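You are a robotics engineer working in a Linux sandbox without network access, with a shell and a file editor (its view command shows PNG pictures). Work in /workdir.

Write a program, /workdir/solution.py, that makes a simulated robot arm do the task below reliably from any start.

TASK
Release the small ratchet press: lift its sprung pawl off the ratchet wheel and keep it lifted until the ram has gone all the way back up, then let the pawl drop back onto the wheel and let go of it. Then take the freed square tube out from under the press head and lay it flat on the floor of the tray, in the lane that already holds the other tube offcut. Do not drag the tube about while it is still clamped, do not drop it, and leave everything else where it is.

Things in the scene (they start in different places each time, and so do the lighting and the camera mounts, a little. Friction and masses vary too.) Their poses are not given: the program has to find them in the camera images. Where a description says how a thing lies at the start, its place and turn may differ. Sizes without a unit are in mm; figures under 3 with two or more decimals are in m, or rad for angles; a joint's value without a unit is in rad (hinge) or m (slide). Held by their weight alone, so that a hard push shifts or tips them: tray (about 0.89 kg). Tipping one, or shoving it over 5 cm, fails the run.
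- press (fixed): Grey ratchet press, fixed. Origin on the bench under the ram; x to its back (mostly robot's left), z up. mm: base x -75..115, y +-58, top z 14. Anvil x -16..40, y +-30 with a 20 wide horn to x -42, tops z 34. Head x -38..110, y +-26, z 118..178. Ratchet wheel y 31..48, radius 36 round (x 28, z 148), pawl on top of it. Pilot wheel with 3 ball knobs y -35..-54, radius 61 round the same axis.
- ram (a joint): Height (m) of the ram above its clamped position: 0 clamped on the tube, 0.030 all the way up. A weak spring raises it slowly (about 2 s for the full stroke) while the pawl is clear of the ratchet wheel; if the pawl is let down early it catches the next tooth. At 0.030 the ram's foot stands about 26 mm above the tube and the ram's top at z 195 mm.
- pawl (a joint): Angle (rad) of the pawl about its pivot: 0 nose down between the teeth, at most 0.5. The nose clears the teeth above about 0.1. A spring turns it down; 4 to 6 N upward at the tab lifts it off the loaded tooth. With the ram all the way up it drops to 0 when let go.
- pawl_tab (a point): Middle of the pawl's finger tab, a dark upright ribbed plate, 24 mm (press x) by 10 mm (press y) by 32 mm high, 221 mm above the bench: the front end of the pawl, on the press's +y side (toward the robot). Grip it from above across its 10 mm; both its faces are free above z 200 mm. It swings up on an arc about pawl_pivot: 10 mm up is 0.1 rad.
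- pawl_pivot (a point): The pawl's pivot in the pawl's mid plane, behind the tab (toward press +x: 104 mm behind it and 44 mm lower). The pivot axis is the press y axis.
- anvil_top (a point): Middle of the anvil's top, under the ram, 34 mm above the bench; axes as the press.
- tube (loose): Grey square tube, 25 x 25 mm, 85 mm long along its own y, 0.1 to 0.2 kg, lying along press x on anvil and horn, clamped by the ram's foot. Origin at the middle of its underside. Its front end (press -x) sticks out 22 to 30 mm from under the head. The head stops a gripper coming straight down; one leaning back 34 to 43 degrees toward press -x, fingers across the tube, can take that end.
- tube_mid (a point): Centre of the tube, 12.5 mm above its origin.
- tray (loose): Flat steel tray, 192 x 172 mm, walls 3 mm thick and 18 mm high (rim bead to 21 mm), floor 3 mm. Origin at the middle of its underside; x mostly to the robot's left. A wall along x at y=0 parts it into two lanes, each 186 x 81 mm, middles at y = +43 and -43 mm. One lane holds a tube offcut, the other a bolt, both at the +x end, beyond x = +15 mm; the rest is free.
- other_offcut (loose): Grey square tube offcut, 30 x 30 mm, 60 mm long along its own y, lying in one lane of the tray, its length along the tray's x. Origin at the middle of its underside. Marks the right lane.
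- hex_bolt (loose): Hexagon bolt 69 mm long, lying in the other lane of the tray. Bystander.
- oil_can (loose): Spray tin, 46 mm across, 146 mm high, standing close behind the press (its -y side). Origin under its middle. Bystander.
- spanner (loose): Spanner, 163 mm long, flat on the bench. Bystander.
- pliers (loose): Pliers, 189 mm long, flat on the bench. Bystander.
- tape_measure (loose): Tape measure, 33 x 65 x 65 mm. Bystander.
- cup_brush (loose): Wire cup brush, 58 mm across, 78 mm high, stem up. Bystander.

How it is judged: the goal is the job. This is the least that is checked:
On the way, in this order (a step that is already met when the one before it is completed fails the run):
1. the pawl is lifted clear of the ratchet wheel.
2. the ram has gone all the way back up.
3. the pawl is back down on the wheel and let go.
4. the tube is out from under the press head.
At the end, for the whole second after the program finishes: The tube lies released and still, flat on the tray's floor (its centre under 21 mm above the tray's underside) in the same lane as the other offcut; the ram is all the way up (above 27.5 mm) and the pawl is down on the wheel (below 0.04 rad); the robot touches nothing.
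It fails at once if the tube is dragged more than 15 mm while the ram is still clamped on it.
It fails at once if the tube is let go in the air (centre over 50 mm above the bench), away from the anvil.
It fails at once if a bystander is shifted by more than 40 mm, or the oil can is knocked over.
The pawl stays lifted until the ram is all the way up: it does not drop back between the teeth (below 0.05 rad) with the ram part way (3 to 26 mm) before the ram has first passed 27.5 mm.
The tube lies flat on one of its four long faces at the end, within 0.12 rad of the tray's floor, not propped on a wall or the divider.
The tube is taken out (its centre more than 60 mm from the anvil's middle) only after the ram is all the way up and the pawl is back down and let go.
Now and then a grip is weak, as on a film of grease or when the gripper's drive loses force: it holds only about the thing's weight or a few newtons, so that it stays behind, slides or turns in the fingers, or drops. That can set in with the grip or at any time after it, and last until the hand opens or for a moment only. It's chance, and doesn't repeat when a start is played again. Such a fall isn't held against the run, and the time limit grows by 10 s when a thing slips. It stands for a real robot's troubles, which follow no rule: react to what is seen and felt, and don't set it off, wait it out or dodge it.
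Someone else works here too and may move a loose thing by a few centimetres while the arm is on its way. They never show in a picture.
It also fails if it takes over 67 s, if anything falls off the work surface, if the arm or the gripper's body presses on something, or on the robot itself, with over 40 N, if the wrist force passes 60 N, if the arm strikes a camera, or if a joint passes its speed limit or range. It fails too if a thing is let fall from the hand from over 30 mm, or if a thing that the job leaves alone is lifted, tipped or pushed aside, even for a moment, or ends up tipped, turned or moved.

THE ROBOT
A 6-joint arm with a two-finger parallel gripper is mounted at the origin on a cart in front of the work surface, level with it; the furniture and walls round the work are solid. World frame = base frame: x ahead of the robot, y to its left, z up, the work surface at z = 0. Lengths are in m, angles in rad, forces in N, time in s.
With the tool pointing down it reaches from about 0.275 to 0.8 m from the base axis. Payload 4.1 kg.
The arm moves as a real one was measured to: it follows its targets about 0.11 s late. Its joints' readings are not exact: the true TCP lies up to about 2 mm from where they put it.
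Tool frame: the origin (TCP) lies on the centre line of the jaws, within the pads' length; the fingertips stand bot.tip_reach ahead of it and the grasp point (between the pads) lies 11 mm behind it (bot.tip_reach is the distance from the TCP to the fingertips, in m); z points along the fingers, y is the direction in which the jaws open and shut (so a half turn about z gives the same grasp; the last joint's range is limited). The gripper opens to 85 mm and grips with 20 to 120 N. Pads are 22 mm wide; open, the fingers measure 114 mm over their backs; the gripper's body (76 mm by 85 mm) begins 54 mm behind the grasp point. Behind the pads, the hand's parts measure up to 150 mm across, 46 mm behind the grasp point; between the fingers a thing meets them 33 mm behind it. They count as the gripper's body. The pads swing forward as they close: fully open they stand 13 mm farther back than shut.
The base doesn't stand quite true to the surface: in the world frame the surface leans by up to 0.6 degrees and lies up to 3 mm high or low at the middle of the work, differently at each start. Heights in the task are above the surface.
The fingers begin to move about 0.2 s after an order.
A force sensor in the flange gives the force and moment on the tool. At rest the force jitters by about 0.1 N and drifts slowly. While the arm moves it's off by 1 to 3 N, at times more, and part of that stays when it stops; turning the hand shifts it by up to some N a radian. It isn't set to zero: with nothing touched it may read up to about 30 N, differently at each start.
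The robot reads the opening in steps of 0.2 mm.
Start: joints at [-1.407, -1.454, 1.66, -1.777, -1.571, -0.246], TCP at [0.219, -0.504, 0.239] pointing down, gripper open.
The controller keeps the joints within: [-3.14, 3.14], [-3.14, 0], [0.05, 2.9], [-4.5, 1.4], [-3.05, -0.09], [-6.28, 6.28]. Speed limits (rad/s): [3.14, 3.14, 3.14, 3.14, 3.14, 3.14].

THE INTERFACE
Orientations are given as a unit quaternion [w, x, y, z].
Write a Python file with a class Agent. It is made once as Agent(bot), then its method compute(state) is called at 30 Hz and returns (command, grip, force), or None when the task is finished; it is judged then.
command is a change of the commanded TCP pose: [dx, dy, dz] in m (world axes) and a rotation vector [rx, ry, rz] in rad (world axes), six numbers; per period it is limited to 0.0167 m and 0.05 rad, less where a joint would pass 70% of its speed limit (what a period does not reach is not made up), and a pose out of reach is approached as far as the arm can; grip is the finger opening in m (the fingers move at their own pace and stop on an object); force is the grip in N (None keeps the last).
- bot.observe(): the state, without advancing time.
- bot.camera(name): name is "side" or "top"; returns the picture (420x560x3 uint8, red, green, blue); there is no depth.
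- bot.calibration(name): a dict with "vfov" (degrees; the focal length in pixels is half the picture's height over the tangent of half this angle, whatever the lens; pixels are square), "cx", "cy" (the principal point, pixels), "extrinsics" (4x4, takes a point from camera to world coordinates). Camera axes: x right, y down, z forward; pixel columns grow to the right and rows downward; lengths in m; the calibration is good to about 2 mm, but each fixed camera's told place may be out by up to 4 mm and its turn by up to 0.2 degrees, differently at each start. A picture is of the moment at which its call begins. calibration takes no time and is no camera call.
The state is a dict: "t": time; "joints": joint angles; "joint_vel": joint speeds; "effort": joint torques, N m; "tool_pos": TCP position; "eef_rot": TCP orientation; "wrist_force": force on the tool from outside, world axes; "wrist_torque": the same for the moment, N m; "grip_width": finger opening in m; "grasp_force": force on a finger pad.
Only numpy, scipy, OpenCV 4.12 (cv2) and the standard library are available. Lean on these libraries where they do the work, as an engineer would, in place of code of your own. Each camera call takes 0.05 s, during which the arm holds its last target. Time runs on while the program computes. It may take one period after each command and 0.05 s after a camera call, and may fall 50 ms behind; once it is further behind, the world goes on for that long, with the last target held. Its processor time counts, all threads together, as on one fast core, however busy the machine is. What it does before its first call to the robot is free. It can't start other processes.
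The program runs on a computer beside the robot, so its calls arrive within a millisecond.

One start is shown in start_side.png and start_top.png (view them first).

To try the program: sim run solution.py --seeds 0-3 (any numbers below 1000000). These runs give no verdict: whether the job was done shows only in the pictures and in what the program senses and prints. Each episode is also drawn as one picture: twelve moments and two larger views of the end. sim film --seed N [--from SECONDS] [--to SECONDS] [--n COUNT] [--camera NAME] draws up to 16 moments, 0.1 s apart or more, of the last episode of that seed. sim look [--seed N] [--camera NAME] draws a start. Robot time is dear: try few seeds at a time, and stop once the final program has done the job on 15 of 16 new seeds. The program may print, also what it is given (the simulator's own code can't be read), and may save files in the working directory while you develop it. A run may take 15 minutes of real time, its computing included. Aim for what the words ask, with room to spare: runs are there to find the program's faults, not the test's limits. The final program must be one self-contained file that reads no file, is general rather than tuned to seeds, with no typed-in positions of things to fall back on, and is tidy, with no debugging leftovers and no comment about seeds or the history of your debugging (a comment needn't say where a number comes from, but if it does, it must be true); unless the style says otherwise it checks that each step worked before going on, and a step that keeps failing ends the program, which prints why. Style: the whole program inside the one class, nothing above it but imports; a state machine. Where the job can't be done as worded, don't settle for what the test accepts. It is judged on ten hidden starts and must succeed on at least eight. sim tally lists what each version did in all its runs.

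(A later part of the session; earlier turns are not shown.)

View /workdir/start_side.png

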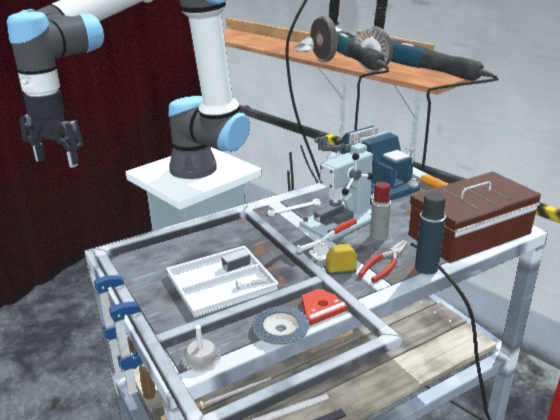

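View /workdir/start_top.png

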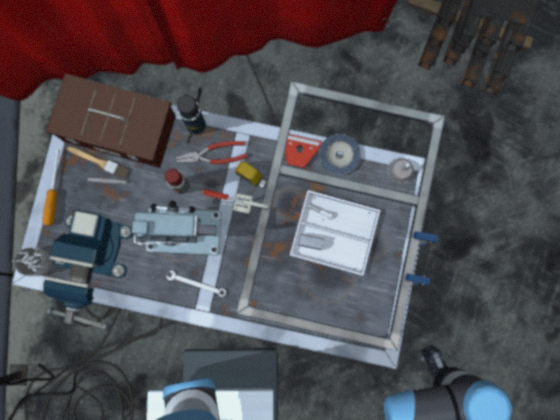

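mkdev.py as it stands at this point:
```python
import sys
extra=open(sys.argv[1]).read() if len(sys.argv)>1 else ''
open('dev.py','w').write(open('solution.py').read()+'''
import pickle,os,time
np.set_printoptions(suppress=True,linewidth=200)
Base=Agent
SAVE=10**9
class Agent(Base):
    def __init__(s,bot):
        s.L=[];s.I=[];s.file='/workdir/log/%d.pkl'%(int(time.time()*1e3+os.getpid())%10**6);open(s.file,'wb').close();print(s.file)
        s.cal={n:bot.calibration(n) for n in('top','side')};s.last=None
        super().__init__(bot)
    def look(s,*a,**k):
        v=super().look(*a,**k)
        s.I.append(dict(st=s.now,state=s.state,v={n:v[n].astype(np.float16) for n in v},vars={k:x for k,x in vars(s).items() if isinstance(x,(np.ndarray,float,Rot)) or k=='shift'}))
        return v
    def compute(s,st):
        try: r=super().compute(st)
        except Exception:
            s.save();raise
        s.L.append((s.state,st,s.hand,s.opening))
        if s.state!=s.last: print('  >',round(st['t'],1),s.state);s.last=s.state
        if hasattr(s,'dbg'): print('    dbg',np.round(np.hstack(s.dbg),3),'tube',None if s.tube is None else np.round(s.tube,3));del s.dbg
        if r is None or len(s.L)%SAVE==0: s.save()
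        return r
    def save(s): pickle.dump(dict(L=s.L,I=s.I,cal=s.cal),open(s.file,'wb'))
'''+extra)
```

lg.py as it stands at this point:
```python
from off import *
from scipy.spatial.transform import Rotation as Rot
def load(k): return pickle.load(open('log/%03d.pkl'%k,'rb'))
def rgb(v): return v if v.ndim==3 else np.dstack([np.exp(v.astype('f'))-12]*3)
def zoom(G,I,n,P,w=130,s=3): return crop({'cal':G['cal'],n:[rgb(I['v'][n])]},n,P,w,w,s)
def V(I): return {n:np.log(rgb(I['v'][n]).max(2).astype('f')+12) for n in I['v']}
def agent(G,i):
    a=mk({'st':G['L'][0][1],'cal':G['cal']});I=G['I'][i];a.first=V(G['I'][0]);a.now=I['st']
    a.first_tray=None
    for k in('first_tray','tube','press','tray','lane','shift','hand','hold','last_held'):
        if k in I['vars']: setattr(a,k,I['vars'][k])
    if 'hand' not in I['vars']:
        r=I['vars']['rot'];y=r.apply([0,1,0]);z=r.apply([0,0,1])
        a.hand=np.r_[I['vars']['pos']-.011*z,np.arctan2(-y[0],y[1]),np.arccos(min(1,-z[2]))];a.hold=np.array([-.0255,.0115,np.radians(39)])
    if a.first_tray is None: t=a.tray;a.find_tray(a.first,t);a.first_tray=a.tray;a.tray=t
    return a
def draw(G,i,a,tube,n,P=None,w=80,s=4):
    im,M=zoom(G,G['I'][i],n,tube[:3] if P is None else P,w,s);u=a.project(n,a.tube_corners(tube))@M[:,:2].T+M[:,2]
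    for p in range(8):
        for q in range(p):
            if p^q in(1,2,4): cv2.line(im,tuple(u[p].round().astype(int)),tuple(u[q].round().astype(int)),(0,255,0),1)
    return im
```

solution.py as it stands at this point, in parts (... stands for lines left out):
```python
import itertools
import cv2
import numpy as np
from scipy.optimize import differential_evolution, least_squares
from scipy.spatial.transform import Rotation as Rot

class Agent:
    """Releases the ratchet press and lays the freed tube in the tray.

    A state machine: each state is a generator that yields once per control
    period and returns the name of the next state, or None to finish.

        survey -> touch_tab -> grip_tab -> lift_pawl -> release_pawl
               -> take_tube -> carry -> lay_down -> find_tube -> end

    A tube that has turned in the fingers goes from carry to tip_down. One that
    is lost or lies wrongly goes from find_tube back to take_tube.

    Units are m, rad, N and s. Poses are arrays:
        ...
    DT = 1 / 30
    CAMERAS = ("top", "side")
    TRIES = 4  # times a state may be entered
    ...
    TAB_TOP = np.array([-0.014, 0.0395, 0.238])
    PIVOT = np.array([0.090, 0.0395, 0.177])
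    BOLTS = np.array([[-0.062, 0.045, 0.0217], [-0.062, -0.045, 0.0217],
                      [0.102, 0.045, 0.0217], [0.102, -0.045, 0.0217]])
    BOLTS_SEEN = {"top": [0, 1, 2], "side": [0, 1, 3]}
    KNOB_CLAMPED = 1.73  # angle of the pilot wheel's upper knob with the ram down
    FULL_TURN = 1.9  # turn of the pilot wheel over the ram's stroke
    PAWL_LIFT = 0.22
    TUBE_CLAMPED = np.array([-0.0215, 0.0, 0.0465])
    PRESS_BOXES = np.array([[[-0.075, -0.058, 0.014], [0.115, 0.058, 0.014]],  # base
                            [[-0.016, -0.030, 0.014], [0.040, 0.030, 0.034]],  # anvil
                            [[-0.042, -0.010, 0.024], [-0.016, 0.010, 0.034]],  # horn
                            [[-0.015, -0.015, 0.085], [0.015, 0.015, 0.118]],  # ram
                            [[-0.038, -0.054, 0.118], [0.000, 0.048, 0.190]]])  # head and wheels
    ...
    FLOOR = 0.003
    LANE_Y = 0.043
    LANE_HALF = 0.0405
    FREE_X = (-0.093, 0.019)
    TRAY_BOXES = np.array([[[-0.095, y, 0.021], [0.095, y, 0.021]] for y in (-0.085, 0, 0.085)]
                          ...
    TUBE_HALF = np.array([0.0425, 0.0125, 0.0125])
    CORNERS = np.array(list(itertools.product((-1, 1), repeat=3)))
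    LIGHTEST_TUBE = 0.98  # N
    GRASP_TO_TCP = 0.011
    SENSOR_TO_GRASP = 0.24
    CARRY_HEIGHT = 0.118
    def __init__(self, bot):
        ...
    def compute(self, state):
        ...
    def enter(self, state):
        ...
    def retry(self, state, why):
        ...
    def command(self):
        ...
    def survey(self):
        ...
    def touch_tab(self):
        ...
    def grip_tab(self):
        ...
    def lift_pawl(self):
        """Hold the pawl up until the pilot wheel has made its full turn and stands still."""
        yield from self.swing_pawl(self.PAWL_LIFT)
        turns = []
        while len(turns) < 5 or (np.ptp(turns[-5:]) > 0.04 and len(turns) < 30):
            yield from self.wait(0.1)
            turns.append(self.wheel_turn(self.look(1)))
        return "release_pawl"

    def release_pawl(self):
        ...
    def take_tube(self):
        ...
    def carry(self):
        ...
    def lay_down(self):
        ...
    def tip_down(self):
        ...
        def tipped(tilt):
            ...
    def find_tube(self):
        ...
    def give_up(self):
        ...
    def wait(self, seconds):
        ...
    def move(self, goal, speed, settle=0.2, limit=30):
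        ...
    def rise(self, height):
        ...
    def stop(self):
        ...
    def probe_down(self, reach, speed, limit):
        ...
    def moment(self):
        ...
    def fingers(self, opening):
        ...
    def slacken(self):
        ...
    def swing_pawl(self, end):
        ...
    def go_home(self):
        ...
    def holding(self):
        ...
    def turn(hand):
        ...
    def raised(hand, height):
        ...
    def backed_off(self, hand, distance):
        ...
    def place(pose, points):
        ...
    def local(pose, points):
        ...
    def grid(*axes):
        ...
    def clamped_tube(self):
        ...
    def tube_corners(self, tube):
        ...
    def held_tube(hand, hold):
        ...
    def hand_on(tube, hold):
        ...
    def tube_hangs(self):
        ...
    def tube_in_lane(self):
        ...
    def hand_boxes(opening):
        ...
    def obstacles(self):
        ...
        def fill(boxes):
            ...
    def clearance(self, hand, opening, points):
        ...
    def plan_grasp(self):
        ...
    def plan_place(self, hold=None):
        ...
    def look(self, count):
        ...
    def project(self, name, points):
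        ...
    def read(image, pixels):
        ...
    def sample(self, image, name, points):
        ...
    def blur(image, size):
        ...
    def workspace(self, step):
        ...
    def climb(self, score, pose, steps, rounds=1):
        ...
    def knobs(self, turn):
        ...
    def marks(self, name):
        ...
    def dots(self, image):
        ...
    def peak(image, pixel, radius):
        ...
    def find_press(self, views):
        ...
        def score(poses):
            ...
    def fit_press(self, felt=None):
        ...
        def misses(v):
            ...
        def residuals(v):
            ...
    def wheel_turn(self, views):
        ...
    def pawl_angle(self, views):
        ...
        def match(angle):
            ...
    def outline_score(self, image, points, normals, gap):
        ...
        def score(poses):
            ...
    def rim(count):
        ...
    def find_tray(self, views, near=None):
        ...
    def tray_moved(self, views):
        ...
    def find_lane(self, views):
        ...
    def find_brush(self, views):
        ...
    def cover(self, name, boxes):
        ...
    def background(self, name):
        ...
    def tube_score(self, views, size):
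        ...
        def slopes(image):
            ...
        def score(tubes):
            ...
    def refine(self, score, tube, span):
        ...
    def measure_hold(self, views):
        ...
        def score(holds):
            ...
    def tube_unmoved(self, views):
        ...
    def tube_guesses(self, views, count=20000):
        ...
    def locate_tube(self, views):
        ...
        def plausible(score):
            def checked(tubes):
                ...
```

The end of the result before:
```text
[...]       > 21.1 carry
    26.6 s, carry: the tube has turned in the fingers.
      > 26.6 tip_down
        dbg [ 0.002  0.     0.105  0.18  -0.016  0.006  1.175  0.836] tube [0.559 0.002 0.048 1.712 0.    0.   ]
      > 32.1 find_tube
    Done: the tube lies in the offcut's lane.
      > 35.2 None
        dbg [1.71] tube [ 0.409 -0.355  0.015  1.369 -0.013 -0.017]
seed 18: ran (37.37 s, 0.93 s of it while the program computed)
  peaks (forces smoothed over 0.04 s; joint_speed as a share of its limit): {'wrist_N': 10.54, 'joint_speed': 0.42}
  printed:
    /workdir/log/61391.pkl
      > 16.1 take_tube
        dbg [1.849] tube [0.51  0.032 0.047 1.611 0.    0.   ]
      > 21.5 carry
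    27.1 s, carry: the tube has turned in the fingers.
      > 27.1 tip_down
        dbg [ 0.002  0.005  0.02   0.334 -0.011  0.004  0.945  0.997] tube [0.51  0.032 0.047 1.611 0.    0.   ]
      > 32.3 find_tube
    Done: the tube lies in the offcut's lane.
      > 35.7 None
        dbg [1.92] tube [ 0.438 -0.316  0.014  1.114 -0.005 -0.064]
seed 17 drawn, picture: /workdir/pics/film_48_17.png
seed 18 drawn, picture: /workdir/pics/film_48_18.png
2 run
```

```bash
cd /workdir; python3 mkdev.py; sim run dev.py --seeds 100-111 > o.txt; grep -v '  > \|drawn\|printed' o.txt | sed 's/ tube \[.*//; s/(forces.*limit)//'
```

```text
seed 100: ran (31.79 s, 0.99 s of it while the program computed)
  peaks : {'wrist_N': 16.39, 'joint_speed': 0.5}
    /workdir/log/220260.pkl
        dbg [1.511]
        dbg [-0.004  0.002 -0.015  0.744 -0.003  0.008 -0.11   0.784]
        dbg [-0.001  0.002 -0.02   0.883]
    Done: the tube lies in the offcut's lane.
        dbg [1.76]
seed 101: ran (32.09 s, 0.49 s of it while the program computed)
  peaks : {'wrist_N': 11.58, 'joint_speed': 0.41}
    /workdir/log/220352.pkl
        dbg [1.089]
        dbg [-0.005  0.    -0.015  1.026]
        dbg [ 0.     0.003 -0.025  1.121]
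    Done: the tube lies in the offcut's lane.
        dbg [1.92]
seed 102: ran (31.87 s, 0.7 s of it while the program computed)
  peaks : {'wrist_N': 10.48, 'joint_speed': 0.48}
    /workdir/log/220311.pkl
        dbg [1.155]
        dbg [ 0.001  0.002 -0.035  0.932]
        dbg [ 0.001  0.001 -0.015  0.756  0.001  0.005 -0.08   0.76 ]
    Done: the tube lies in the offcut's lane.
        dbg [1.94]
seed 103: ran (32.02 s, 0.52 s of it while the program computed)
  peaks : {'wrist_N': 13.1, 'joint_speed': 0.43}
    /workdir/log/220208.pkl
        dbg [2.146]
        dbg [-0.005  0.001 -0.015  0.874]
        dbg [ 0.    -0.004  0.04   1.01 ]
    Done: the tube lies in the offcut's lane.
        dbg [1.86]
seed 104: ran (31.9 s, 0.57 s of it while the program computed)
  peaks : {'wrist_N': 12.25, 'joint_speed': 0.49}
    /workdir/log/366722.pkl
        dbg [1.522]
        dbg [-0.005 -0.001  0.04   1.002]
        dbg [ 0.002  0.001 -0.03   0.843]
    Done: the tube lies in the offcut's lane.
        dbg [1.77]
seed 105: ran (31.57 s, 0.8 s of it while the program computed)
  peaks : {'wrist_N': 8.16, 'joint_speed': 0.45}
    /workdir/log/381428.pkl
        dbg [1.108]
        dbg [-0.003  0.001 -0.025  1.04 ]
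        dbg [ 0.001  0.001 -0.045  0.917]
    Done: the tube lies in the offcut's lane.
        dbg [1.85]
seed 106: ran (32.02 s, 0.56 s of it while the program computed)
  peaks : {'wrist_N': 15.17, 'joint_speed': 0.49}
    /workdir/log/385191.pkl
        dbg [1.677]
        dbg [-0.006  0.002 -0.025  0.891]
        dbg [ 0.001  0.002 -0.045  1.178]
    Done: the tube lies in the offcut's lane.
        dbg [1.92]
seed 107: ran (31.24 s, 0.74 s of it while the program computed)
  peaks : {'wrist_N': 14.8, 'joint_speed': 0.45}
    /workdir/log/487974.pkl
        dbg [1.248]
        dbg [-0.001  0.003 -0.025  0.826]
        dbg [-0.003  0.003 -0.005  1.025]
    Done: the tube lies in the offcut's lane.
        dbg [1.87]
seed 108: ran (31.17 s, 0.73 s of it while the program computed)
  peaks : {'wrist_N': 11.07, 'joint_speed': 0.39}
    /workdir/log/509330.pkl
        dbg [1.845]
        dbg [-0.002  0.     0.035  1.047]
        dbg [-0.002 -0.002  0.085  0.922]
    Done: the tube lies in the offcut's lane.
        dbg [1.77]
seed 109: ran (31.24 s, 0.61 s of it while the program computed)
  peaks : {'wrist_N': 12.16, 'joint_speed': 0.39}
    /workdir/log/547708.pkl
        dbg [1.899]
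        dbg [-0.008 -0.     0.045  0.97 ]
        dbg [ 0.002  0.002 -0.015  1.136]
    Done: the tube lies in the offcut's lane.
        dbg [1.86]
seed 110: ran (31.67 s, 0.57 s of it while the program computed)
  peaks : {'wrist_N': 14.25, 'joint_speed': 0.44}
    /workdir/log/610269.pkl
        dbg [2.088]
        dbg [ 0.001  0.004 -0.065  0.836]
        dbg [-0.001  0.001  0.     0.982]
    Done: the tube lies in the offcut's lane.
        dbg [1.77]
seed 111: ran (30.34 s, 0.64 s of it while the program computed)
  peaks : {'wrist_N': 11.62, 'joint_speed': 0.43}
    /workdir/log/631515.pkl
        dbg [1.986]
        dbg [0.002 0.005 0.105 0.948]
        dbg [-0.002  0.005  0.105  0.815]
    Done: the tube lies in the offcut's lane.
        dbg [1.68]
12 run
```

```bash
cd /workdir; cat > chk.py <<'E'
from lg import *
import re,sys
ims=[];dif=[]
for k in re.findall(r'log/(\d+)',open(sys.argv[1]).read()):
    G=load(int(k));I=G['I'];a=agent(G,-1);t0=a.first_tray;a.find_tray(V(I[-1]),a.tray);a.locate_tube(V(I[-1]))
    F=lambda s:np.array([l[1]['wrist_force'] for l in G['L'] if l[0]==s])
    pk={s:round(float(np.linalg.norm(F(s)-F(s)[0],axis=1).max()),1) for s in('touch_tab','grip_tab','lift_pawl','release_pawl','take_tube','carry','lay_down','find_tube')}
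    print(k,(a.tray-t0)*1e3,a.local(a.tray,a.tube[:3])*1e3,round(a.turned if 0 else I[-1]['vars']['turned'],2),list(pk.values()))
    P=a.grid(np.arange(.11,-.2,-.001),np.arange(.13,-.18,-.001),[.028]).reshape(310,-1,3)
    ims.append(cv2.remap(rgb(I[-1]['v']['top']),a.project('top',a.place(a.tray,P)).astype('f'),None,cv2.INTER_CUBIC))
    dif.append(rgb(np.log(12+np.abs(V(I[-1])['top']-V(I[0])['top'])*500))[80:360,100:410])
n=6
cv2.imwrite('a.png',np.vstack([grid(ims,n),grid(dif,n)]))
E
python3 chk.py o.txt
```

View /workdir/a.png

```text
220260 [ 0.  -0.2  0.   2. ] [-35.366  43.454  20.345] 1.92 [9.2, 9.3, 15.7, 18.2, 7.8, 2.9, 2.3, 9.1]
220352 [0.2 0.  0.  0. ] [-36.359  41.981  15.732] 1.9 [8.0, 2.5, 8.8, 10.6, 12.6, 3.9, 2.2, 13.8]
220311 [ 0.  0.  0. -2.] [-35.47  -45.092  16.793] 1.91 [8.6, 5.1, 9.3, 11.6, 15.2, 3.3, 1.9, 13.1]
220208 [0. 0. 0. 0.] [-37.668  43.086  15.323] 1.92 [7.1, 10.3, 5.8, 8.7, 12.9, 5.1, 2.3, 13.5]
366722 [-0.4  0.   0.   2. ] [-36.217 -44.98   17.438] 1.92 [7.7, 8.6, 9.3, 13.1, 9.2, 3.7, 2.4, 9.8]
381428 [0.2 0.  0.  2. ] [-36.46  -44.051  18.403] 1.93 [7.7, 5.6, 6.5, 6.5, 10.9, 3.3, 2.4, 10.1]
385191 [0. 0. 0. 0.] [-35.502  46.577  10.975] 1.89 [7.2, 5.8, 13.2, 15.0, 11.4, 4.0, 1.9, 12.9]
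487974 [ 0.   0.2  0.  -2. ] [-38.855  42.179  17.755] 1.92 [6.9, 10.1, 13.6, 16.2, 12.8, 3.8, 2.2, 12.4]
509330 [ 0.  -0.2  0.   0. ] [-40.157 -45.136  16.66 ] 1.9 [6.4, 9.6, 11.2, 12.0, 14.4, 3.5, 2.1, 11.8]
547708 [0. 0. 0. 0.] [-33.754  40.758  19.599] 1.92 [5.3, 9.8, 9.7, 12.7, 12.1, 4.6, 1.9, 12.8]
610269 [ 0.  -0.2  0.   0. ] [-37.06   42.526  17.174] 1.91 [9.3, 9.3, 13.4, 15.5, 9.2, 3.8, 1.9, 13.3]
631515 [0. 0. 0. 0.] [-38.89  -44.17   14.135] 1.91 [9.3, 10.1, 10.0, 12.2, 14.6, 3.7, 4.9, 6.9]
```

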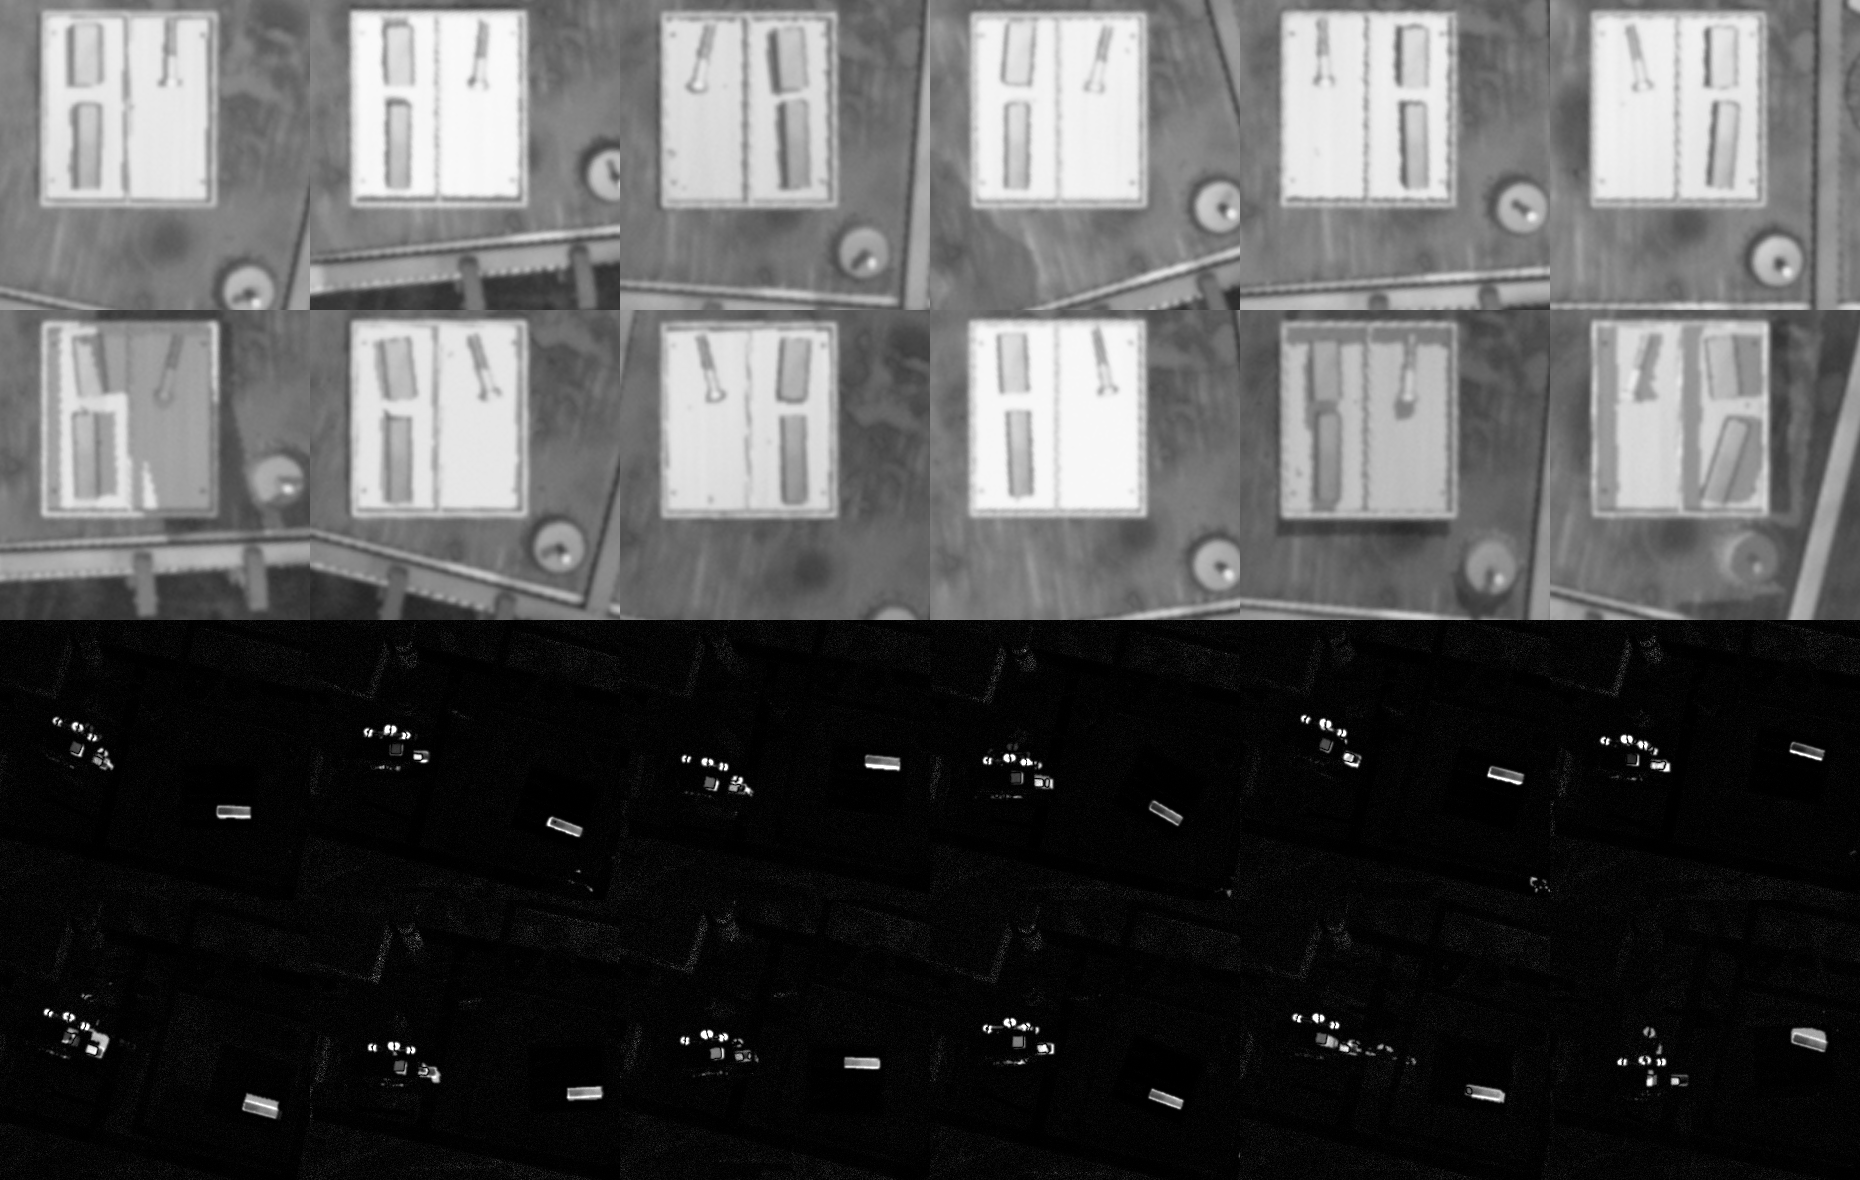

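```bash
cd /workdir; python3 - <<'E'
from lg import *
G=load(631515);I=G['I'];a=agent(G,-1)
for i in range(len(I)):
    if I[i]['state'] in('survey','carry'): b=agent(G,i);b.find_brush(V(I[i]));print(i,[b.local(b.tray,p[:3]) for p in b.brushes])
a=agent(G,-2);a.find_brush(a.first);p=a.plan_place();print(a.local(a.tray,p[:3]),p[3]-a.tray[3],a.clearance(p,.037,a.obstacles()))
L=[l for l in G['L'] if l[0]=='lay_down']
for s,st,h,o in L[::4]: print(round(st['t'],2),a.local(a.tray,h[:3]),st['wrist_force']-L[0][1]['wrist_force'],st['wrist_torque']-L[0][1]['wrist_torque'])
P=a.place(a.press,[0,-.1,.1]);T=a.place(a.tray,[-.12,-.06,.04])
cv2.imwrite('a.png',grid([zoom(G,I[i],n,P,80,4)[0] for n in('top','side') for i in(0,-1)]+[zoom(G,I[i],n,T,80,4)[0] for n in('top','side') for i in(0,-1)],4))
E
sim film --seed 111 --from 24.4 --to 26.6 --n 4 --camera side
```

View /workdir/a.png

```text
picture: /workdir/pics/part_2_111.png
Traceback (most recent call last):
  File "<stdin>", line 4, in <module>
  File "/workdir/lg.py", line 15, in agent
    if a.first_tray is None: t=a.tray;a.find_tray(a.first,t);a.first_tray=a.tray;a.tray=t
                                      ~~~~~~~~~~~^^^^^^^^^^^
  File "/workdir/solution.py", line 717, in find_tray
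    poses = spots + [0, 0, self.press[2], yaw]
                           ~~~~~~~~~~^^^
TypeError: 'NoneType' object is not subscriptable
```

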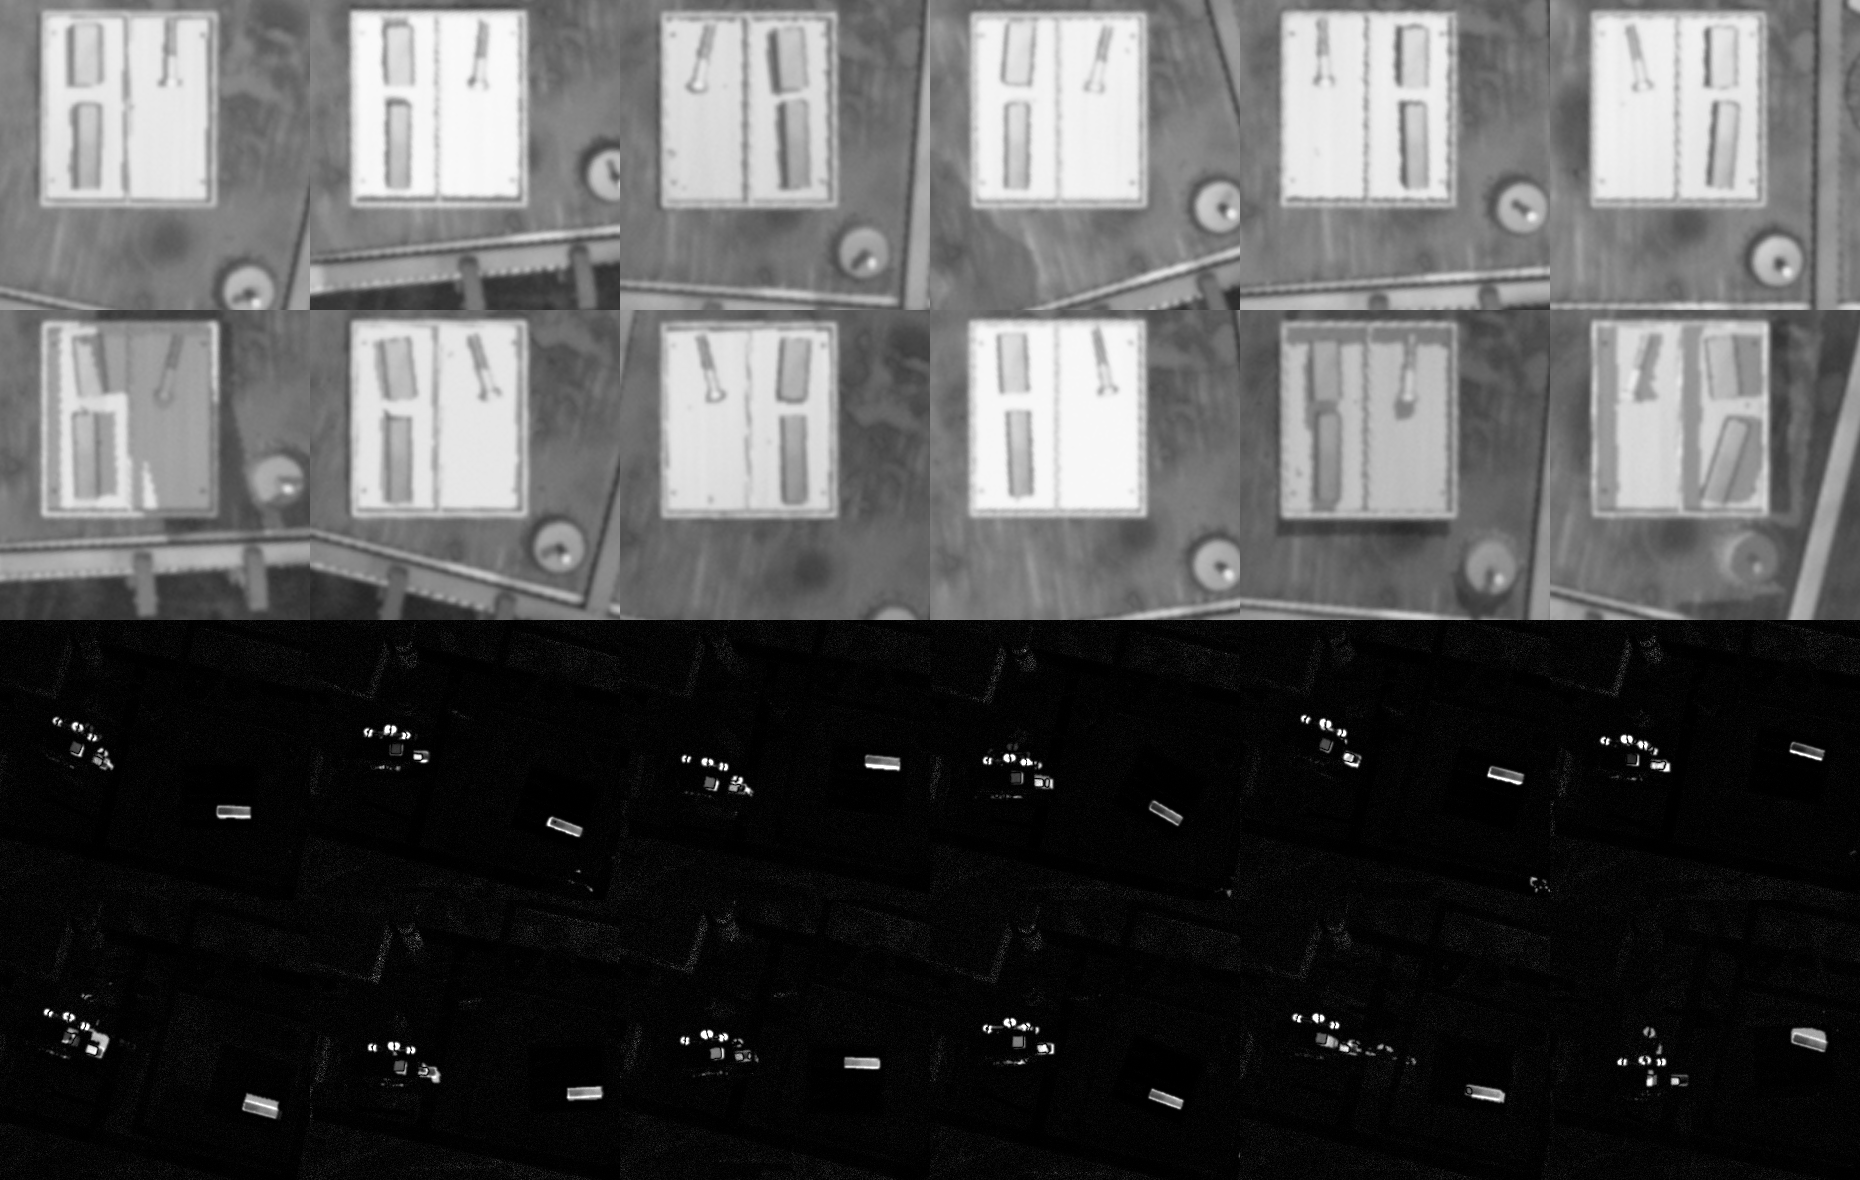

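```bash
cd /workdir; python3 - <<'E'
from lg import *
G=load(631515);I=G['I'];a=agent(G,-1)
for i in range(len(I)):
    if I[i]['state'] in('survey','carry'): b=agent(G,-1);b.find_brush(V(I[i]));print(i,[b.local(b.tray,p[:3]) for p in b.brushes])
a=agent(G,-2);a.find_brush(a.first);p=a.plan_place();print(a.local(a.tray,p[:3]),p[3]-a.tray[3],a.clearance(p,.037,a.obstacles()))
L=[l for l in G['L'] if l[0]=='lay_down']
for s,st,h,o in L[::4]: print(round(st['t'],2),a.local(a.tray,h[:3]),st['wrist_force']-L[0][1]['wrist_force'],st['wrist_torque']-L[0][1]['wrist_torque'])
P=a.place(a.press,[0,-.1,.1]);T=a.place(a.tray,[-.12,-.06,.04])
cv2.imwrite('a.png',grid([zoom(G,I[i],n,P,80,4)[0] for n in('top','side') for i in(0,-1)]+[zoom(G,I[i],n,T,80,4)[0] for n in('top','side') for i in(0,-1)],4))
E
```

View /workdir/a.png

```text
0 []
14 [array([-0.14 , -0.072,  0.   ])]
15 [array([-0.209, -0.024,  0.   ])]
[-0.058 -0.043  0.027] 0.0 0.01349999999999998
22.9 [-0.06  -0.04   0.117] [0. 0. 0.] [0. 0. 0.]
23.28 [-0.06  -0.039  0.106] [0.304 0.476 0.953] [ 0.096 -0.037  0.002]
23.42 [-0.058 -0.038  0.088] [-0.421 -0.499  0.274] [ 0.064 -0.029  0.004]
23.55 [-0.057 -0.037  0.074] [-1.118 -0.547  0.033] [-0.014 -0.002  0.01 ]
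23.68 [-0.057 -0.037  0.072] [-1.119 -0.711 -1.261] [-0.075  0.021  0.018]
23.82 [-0.057 -0.037  0.072] [-1.039  0.117  0.106] [-0.001 -0.006  0.008]
24.15 [-0.057 -0.037  0.07 ] [-0.977  0.359  0.656] [ 0.042 -0.019  0.017]
24.28 [-0.058 -0.037  0.065] [-0.211  0.198  0.697] [ 0.031 -0.014  0.001]
24.42 [-0.058 -0.038  0.058] [-1.506  0.47   0.34 ] [ 0.033 -0.008  0.02 ]
24.55 [-0.059 -0.038  0.051] [0.259 0.412 0.16 ] [0.024 0.001 0.013]
24.68 [-0.06  -0.039  0.044] [-0.853  0.185 -0.686] [ 0.015 -0.008  0.011]
24.82 [-0.06  -0.039  0.04 ] [-0.873 -0.67   0.54 ] [-0.006  0.006  0.016]
24.95 [-0.06  -0.039  0.039] [-0.481  0.158 -0.016] [-0.015 -0.     0.008]
25.08 [-0.06  -0.039  0.039] [-1.063  0.513  2.794] [ 0.602 -0.064  0.11 ]
25.22 [-0.06  -0.039  0.039] [-0.845  0.754  2.914] [ 0.632 -0.067  0.113]
25.35 [-0.06  -0.039  0.037] [-1.164 -0.028  4.803] [ 0.935 -0.097  0.152]
```

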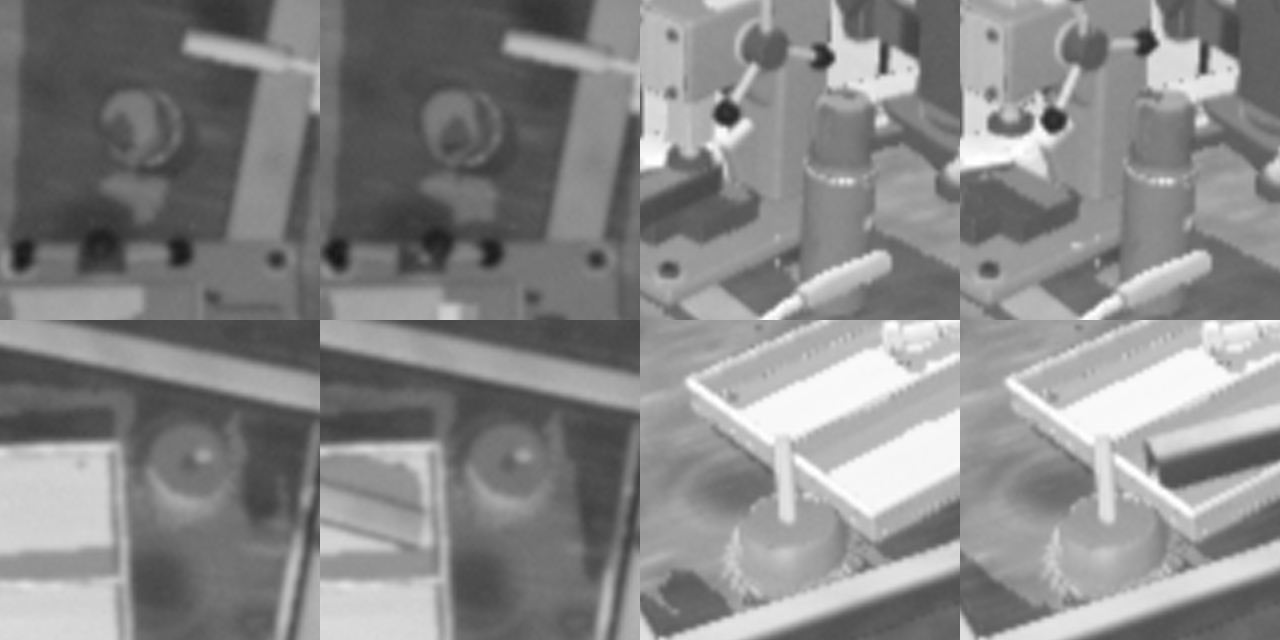

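```bash
cd /workdir; python3 - <<'E'
from lg import *
import re
G=load(631515)
L=[l for l in G['L'] if 18.3<l[1]['t']<22.8]
for s,st,h,o in L[::4]: print(s,round(st['t'],2),st['wrist_force']-L[0][1]['wrist_force'],st['wrist_torque']-L[0][1]['wrist_torque'],round(st['grip_width']*1e3,1),round(st['grasp_force'],1))
A=[]
for d in D:
    a=mk(d);v={n:np.log(x.max(2)+12) for n,x in views(d).items()};a.find_press(v);a.find_tray(v);A.append((a,v))
for k in re.findall(r'log/(\d+)',open('o.txt').read()):
    G=load(int(k));a=agent(G,-1);A.append((a,a.first))
for j,(s,v) in enumerate(A):
    t=np.arange(24)*np.pi/12;N=np.c_[np.cos(t),np.sin(t),0*t]
    spots=s.grid(np.arange(-.23,0,.003),np.arange(-.18,.18,.003),[0.]);spots=spots[(spots[:,0]<-.115)|(abs(spots[:,1])>.105)]
    poses=np.c_[s.place(s.tray,spots),np.zeros(len(spots))]
    P=N*.025+[0,0,.02];d=s.sample(v['top'],'top',s.place(poses,P-.005*N))-s.sample(v['top'],'top',s.place(poses,P+.005*N))
    disc=np.tanh(d/.15).mean(1)
    g=s.blur(v['side'],.8);u=s.project('side',s.place(poses,s.grid([0.],[0.],np.linspace(.045,.075,6))))
    r=np.minimum(s.read(g,u)-s.read(g,u+[3,0]),s.read(g,u)-s.read(g,u-[3,0]));stem=np.tanh(abs(r)/.1).mean(1)
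    i=disc.argmax();far=np.linalg.norm(spots-spots[i],axis=1)>.03
    print(j,spots[i,:2],round(disc[i],2),round(disc[far].max(),2),round(np.tanh(d[i]/.4).mean(),2),round(stem[i],2))
E
```

```text
take_tube 18.33 [0. 0. 0.] [0. 0. 0.] 45.9 0.0
take_tube 18.47 [-0.016 -0.223 -0.042] [-0.006  0.002 -0.006] 45.9 0.0
take_tube 18.6 [ 0.064 -0.172 -0.041] [ 0.001 -0.    -0.001] 45.9 0.0
take_tube 18.73 [ 0.001 -0.324 -0.027] [ 0.002  0.009 -0.01 ] 45.9 0.0
take_tube 18.87 [-0.052 -0.152 -0.054] [ 0.001  0.006 -0.006] 37.7 0.0
take_tube 19.0 [-0.446  0.153  4.594] [0.865 0.124 0.049] 23.5 78.7
take_tube 19.13 [-0.237 -0.019  4.601] [0.835 0.096 0.026] 23.5 78.7
take_tube 19.27 [-0.102 -0.871 -2.511] [-0.411  0.021  0.001] 23.5 78.3
take_tube 19.4 [-0.035 -1.335 -1.51 ] [-0.351  0.011  0.008] 23.5 78.3
take_tube 19.53 [-0.625 -0.311 -1.773] [-0.301 -0.002 -0.006] 23.5 78.3
take_tube 19.67 [-0.032 -0.116 -2.044] [-0.353 -0.002 -0.006] 23.5 78.3
take_tube 19.8 [-0.323 -0.154 -2.212] [-0.353 -0.002 -0.008] 23.5 78.3
take_tube 19.93 [-0.091 -0.039 -2.046] [-0.335  0.    -0.007] 23.5 78.3
take_tube 20.07 [ 0.435  1.214 -2.819] [-0.279  0.01  -0.002] 23.5 78.3
take_tube 20.2 [-0.224  0.063 -2.769] [-0.315 -0.003 -0.007] 23.5 78.3
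take_tube 20.33 [-1.069 -1.013 -1.661] [-0.364  0.002  0.002] 23.5 78.3
take_tube 20.47 [ 0.082 -1.446 -1.518] [-0.42   0.02  -0.007] 23.5 78.3
take_tube 20.6 [ 0.846 -0.362 -2.619] [-0.397  0.015  0.004] 23.5 78.3
take_tube 20.73 [ 0.056 -0.437 -1.504] [-0.366  0.016 -0.007] 23.5 78.3
take_tube 20.87 [ 0.842 -0.365 -1.492] [-0.351  0.025  0.008] 23.5 78.3
take_tube 21.0 [ 0.326 -1.092 -2.806] [-0.341  0.001 -0.005] 23.5 78.3
carry 21.23 [ 0.381 -0.215 -1.741] [-0.342  0.017  0.006] 23.5 78.3
carry 21.37 [ 0.017  0.575 -2.613] [-0.269  0.038  0.009] 23.5 78.3
carry 21.5 [-1.317  0.696 -1.287] [-0.273  0.041  0.015] 23.5 78.3
carry 21.63 [ 0.027  0.742 -0.767] [-0.269  0.081  0.019] 23.5 78.3
carry 21.77 [ 0.567  0.417 -3.222] [-0.289  0.112  0.016] 23.5 78.3
carry 21.9 [ 1.892 -1.669 -2.118] [-0.322  0.159  0.013] 23.5 78.3
carry 22.03 [ 1.202  0.813 -2.116] [-0.319  0.201  0.002] 23.5 78.3
carry 22.17 [-0.884 -1.443 -2.887] [-0.362  0.25  -0.014] 23.5 78.3
carry 22.3 [-1.711 -0.33  -2.875] [-0.371  0.297 -0.009] 23.5 78.3
carry 22.43 [ 1.288 -0.688 -2.584] [-0.177  0.281 -0.025] 24.6 21.6
carry 22.57 [ 1.212 -1.075 -1.883] [-0.377  0.356 -0.037] 23.1 83.6
carry 22.7 [ 0.679  0.102 -1.894] [-0.38   0.362 -0.045] 23.1 83.6
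0 [-0.224  0.144] 0.87 0.72 0.64 0.11
1 [-0.164 -0.129] 0.99 0.69 0.84 0.93
2 [-0.206 -0.066] 0.72 0.7 0.52 0.75
3 [-0.128 -0.096] 0.97 0.7 0.73 0.6
4 [-0.068 -0.147] 1.0 0.81 0.87 0.67
5 [-0.038 -0.156] 0.99 0.82 0.81 0.61
6 [-0.074 -0.171] 1.0 0.85 0.89 0.69
7 [-0.125 -0.111] 1.0 0.71 0.89 0.73
8 [-0.179 -0.051] 0.69 0.69 0.49 0.58
9 [-0.134 -0.096] 0.99 0.64 0.8 0.53
10 [-0.125 -0.141] 1.0 0.71 0.9 0.77
11 [-0.206  0.156] 0.72 0.69 0.48 0.21
12 [-0.158 -0.036] 0.71 0.68 0.52 0.85
13 [-0.14  -0.144] 0.99 0.75 0.82 0.61
14 [-0.116 -0.144] 0.99 0.7 0.79 0.88
15 [-0.116 -0.117] 1.0 0.8 0.88 0.95
16 [-0.122 -0.132] 1.0 0.66 0.87 0.35
17 [-0.113 -0.159] 0.99 0.72 0.81 0.35
18 [-0.128 -0.162] 0.99 0.76 0.84 0.98
19 [-0.053 -0.144] 1.0 0.83 0.87 0.54
20 [-0.134 -0.096] 0.93 0.67 0.59 0.59
21 [-0.158 -0.069] 0.71 0.69 0.51 0.8
22 [-0.188 -0.06 ] 1.0 0.44 0.88 0.85
23 [-0.074 -0.162] 0.97 0.73 0.72 0.52
24 [-0.182 -0.123] 0.99 0.63 0.83 0.57
25 [-0.065 -0.174] 1.0 0.83 0.87 0.85
26 [-0.146 -0.111] 0.98 0.7 0.73 0.9
27 [-0.095 -0.159] 1.0 0.8 0.83 0.51
28 [-0.098 -0.153] 0.99 0.83 0.81 0.63
29 [-0.152 -0.096] 1.0 0.69 0.86 0.77
30 [-0.059 -0.15 ] 0.97 0.73 0.69 0.4
31 [-0.128 -0.12 ] 1.0 0.69 0.85 0.78
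32 [-0.215 -0.144] 0.99 0.64 0.81 0.59
33 [-0.152 -0.159] 1.0 0.7 0.86 0.51
34 [-0.149 -0.123] 0.96 0.73 0.7 0.97
35 [-0.23 -0.06] 0.73 0.7 0.52 0.54
```

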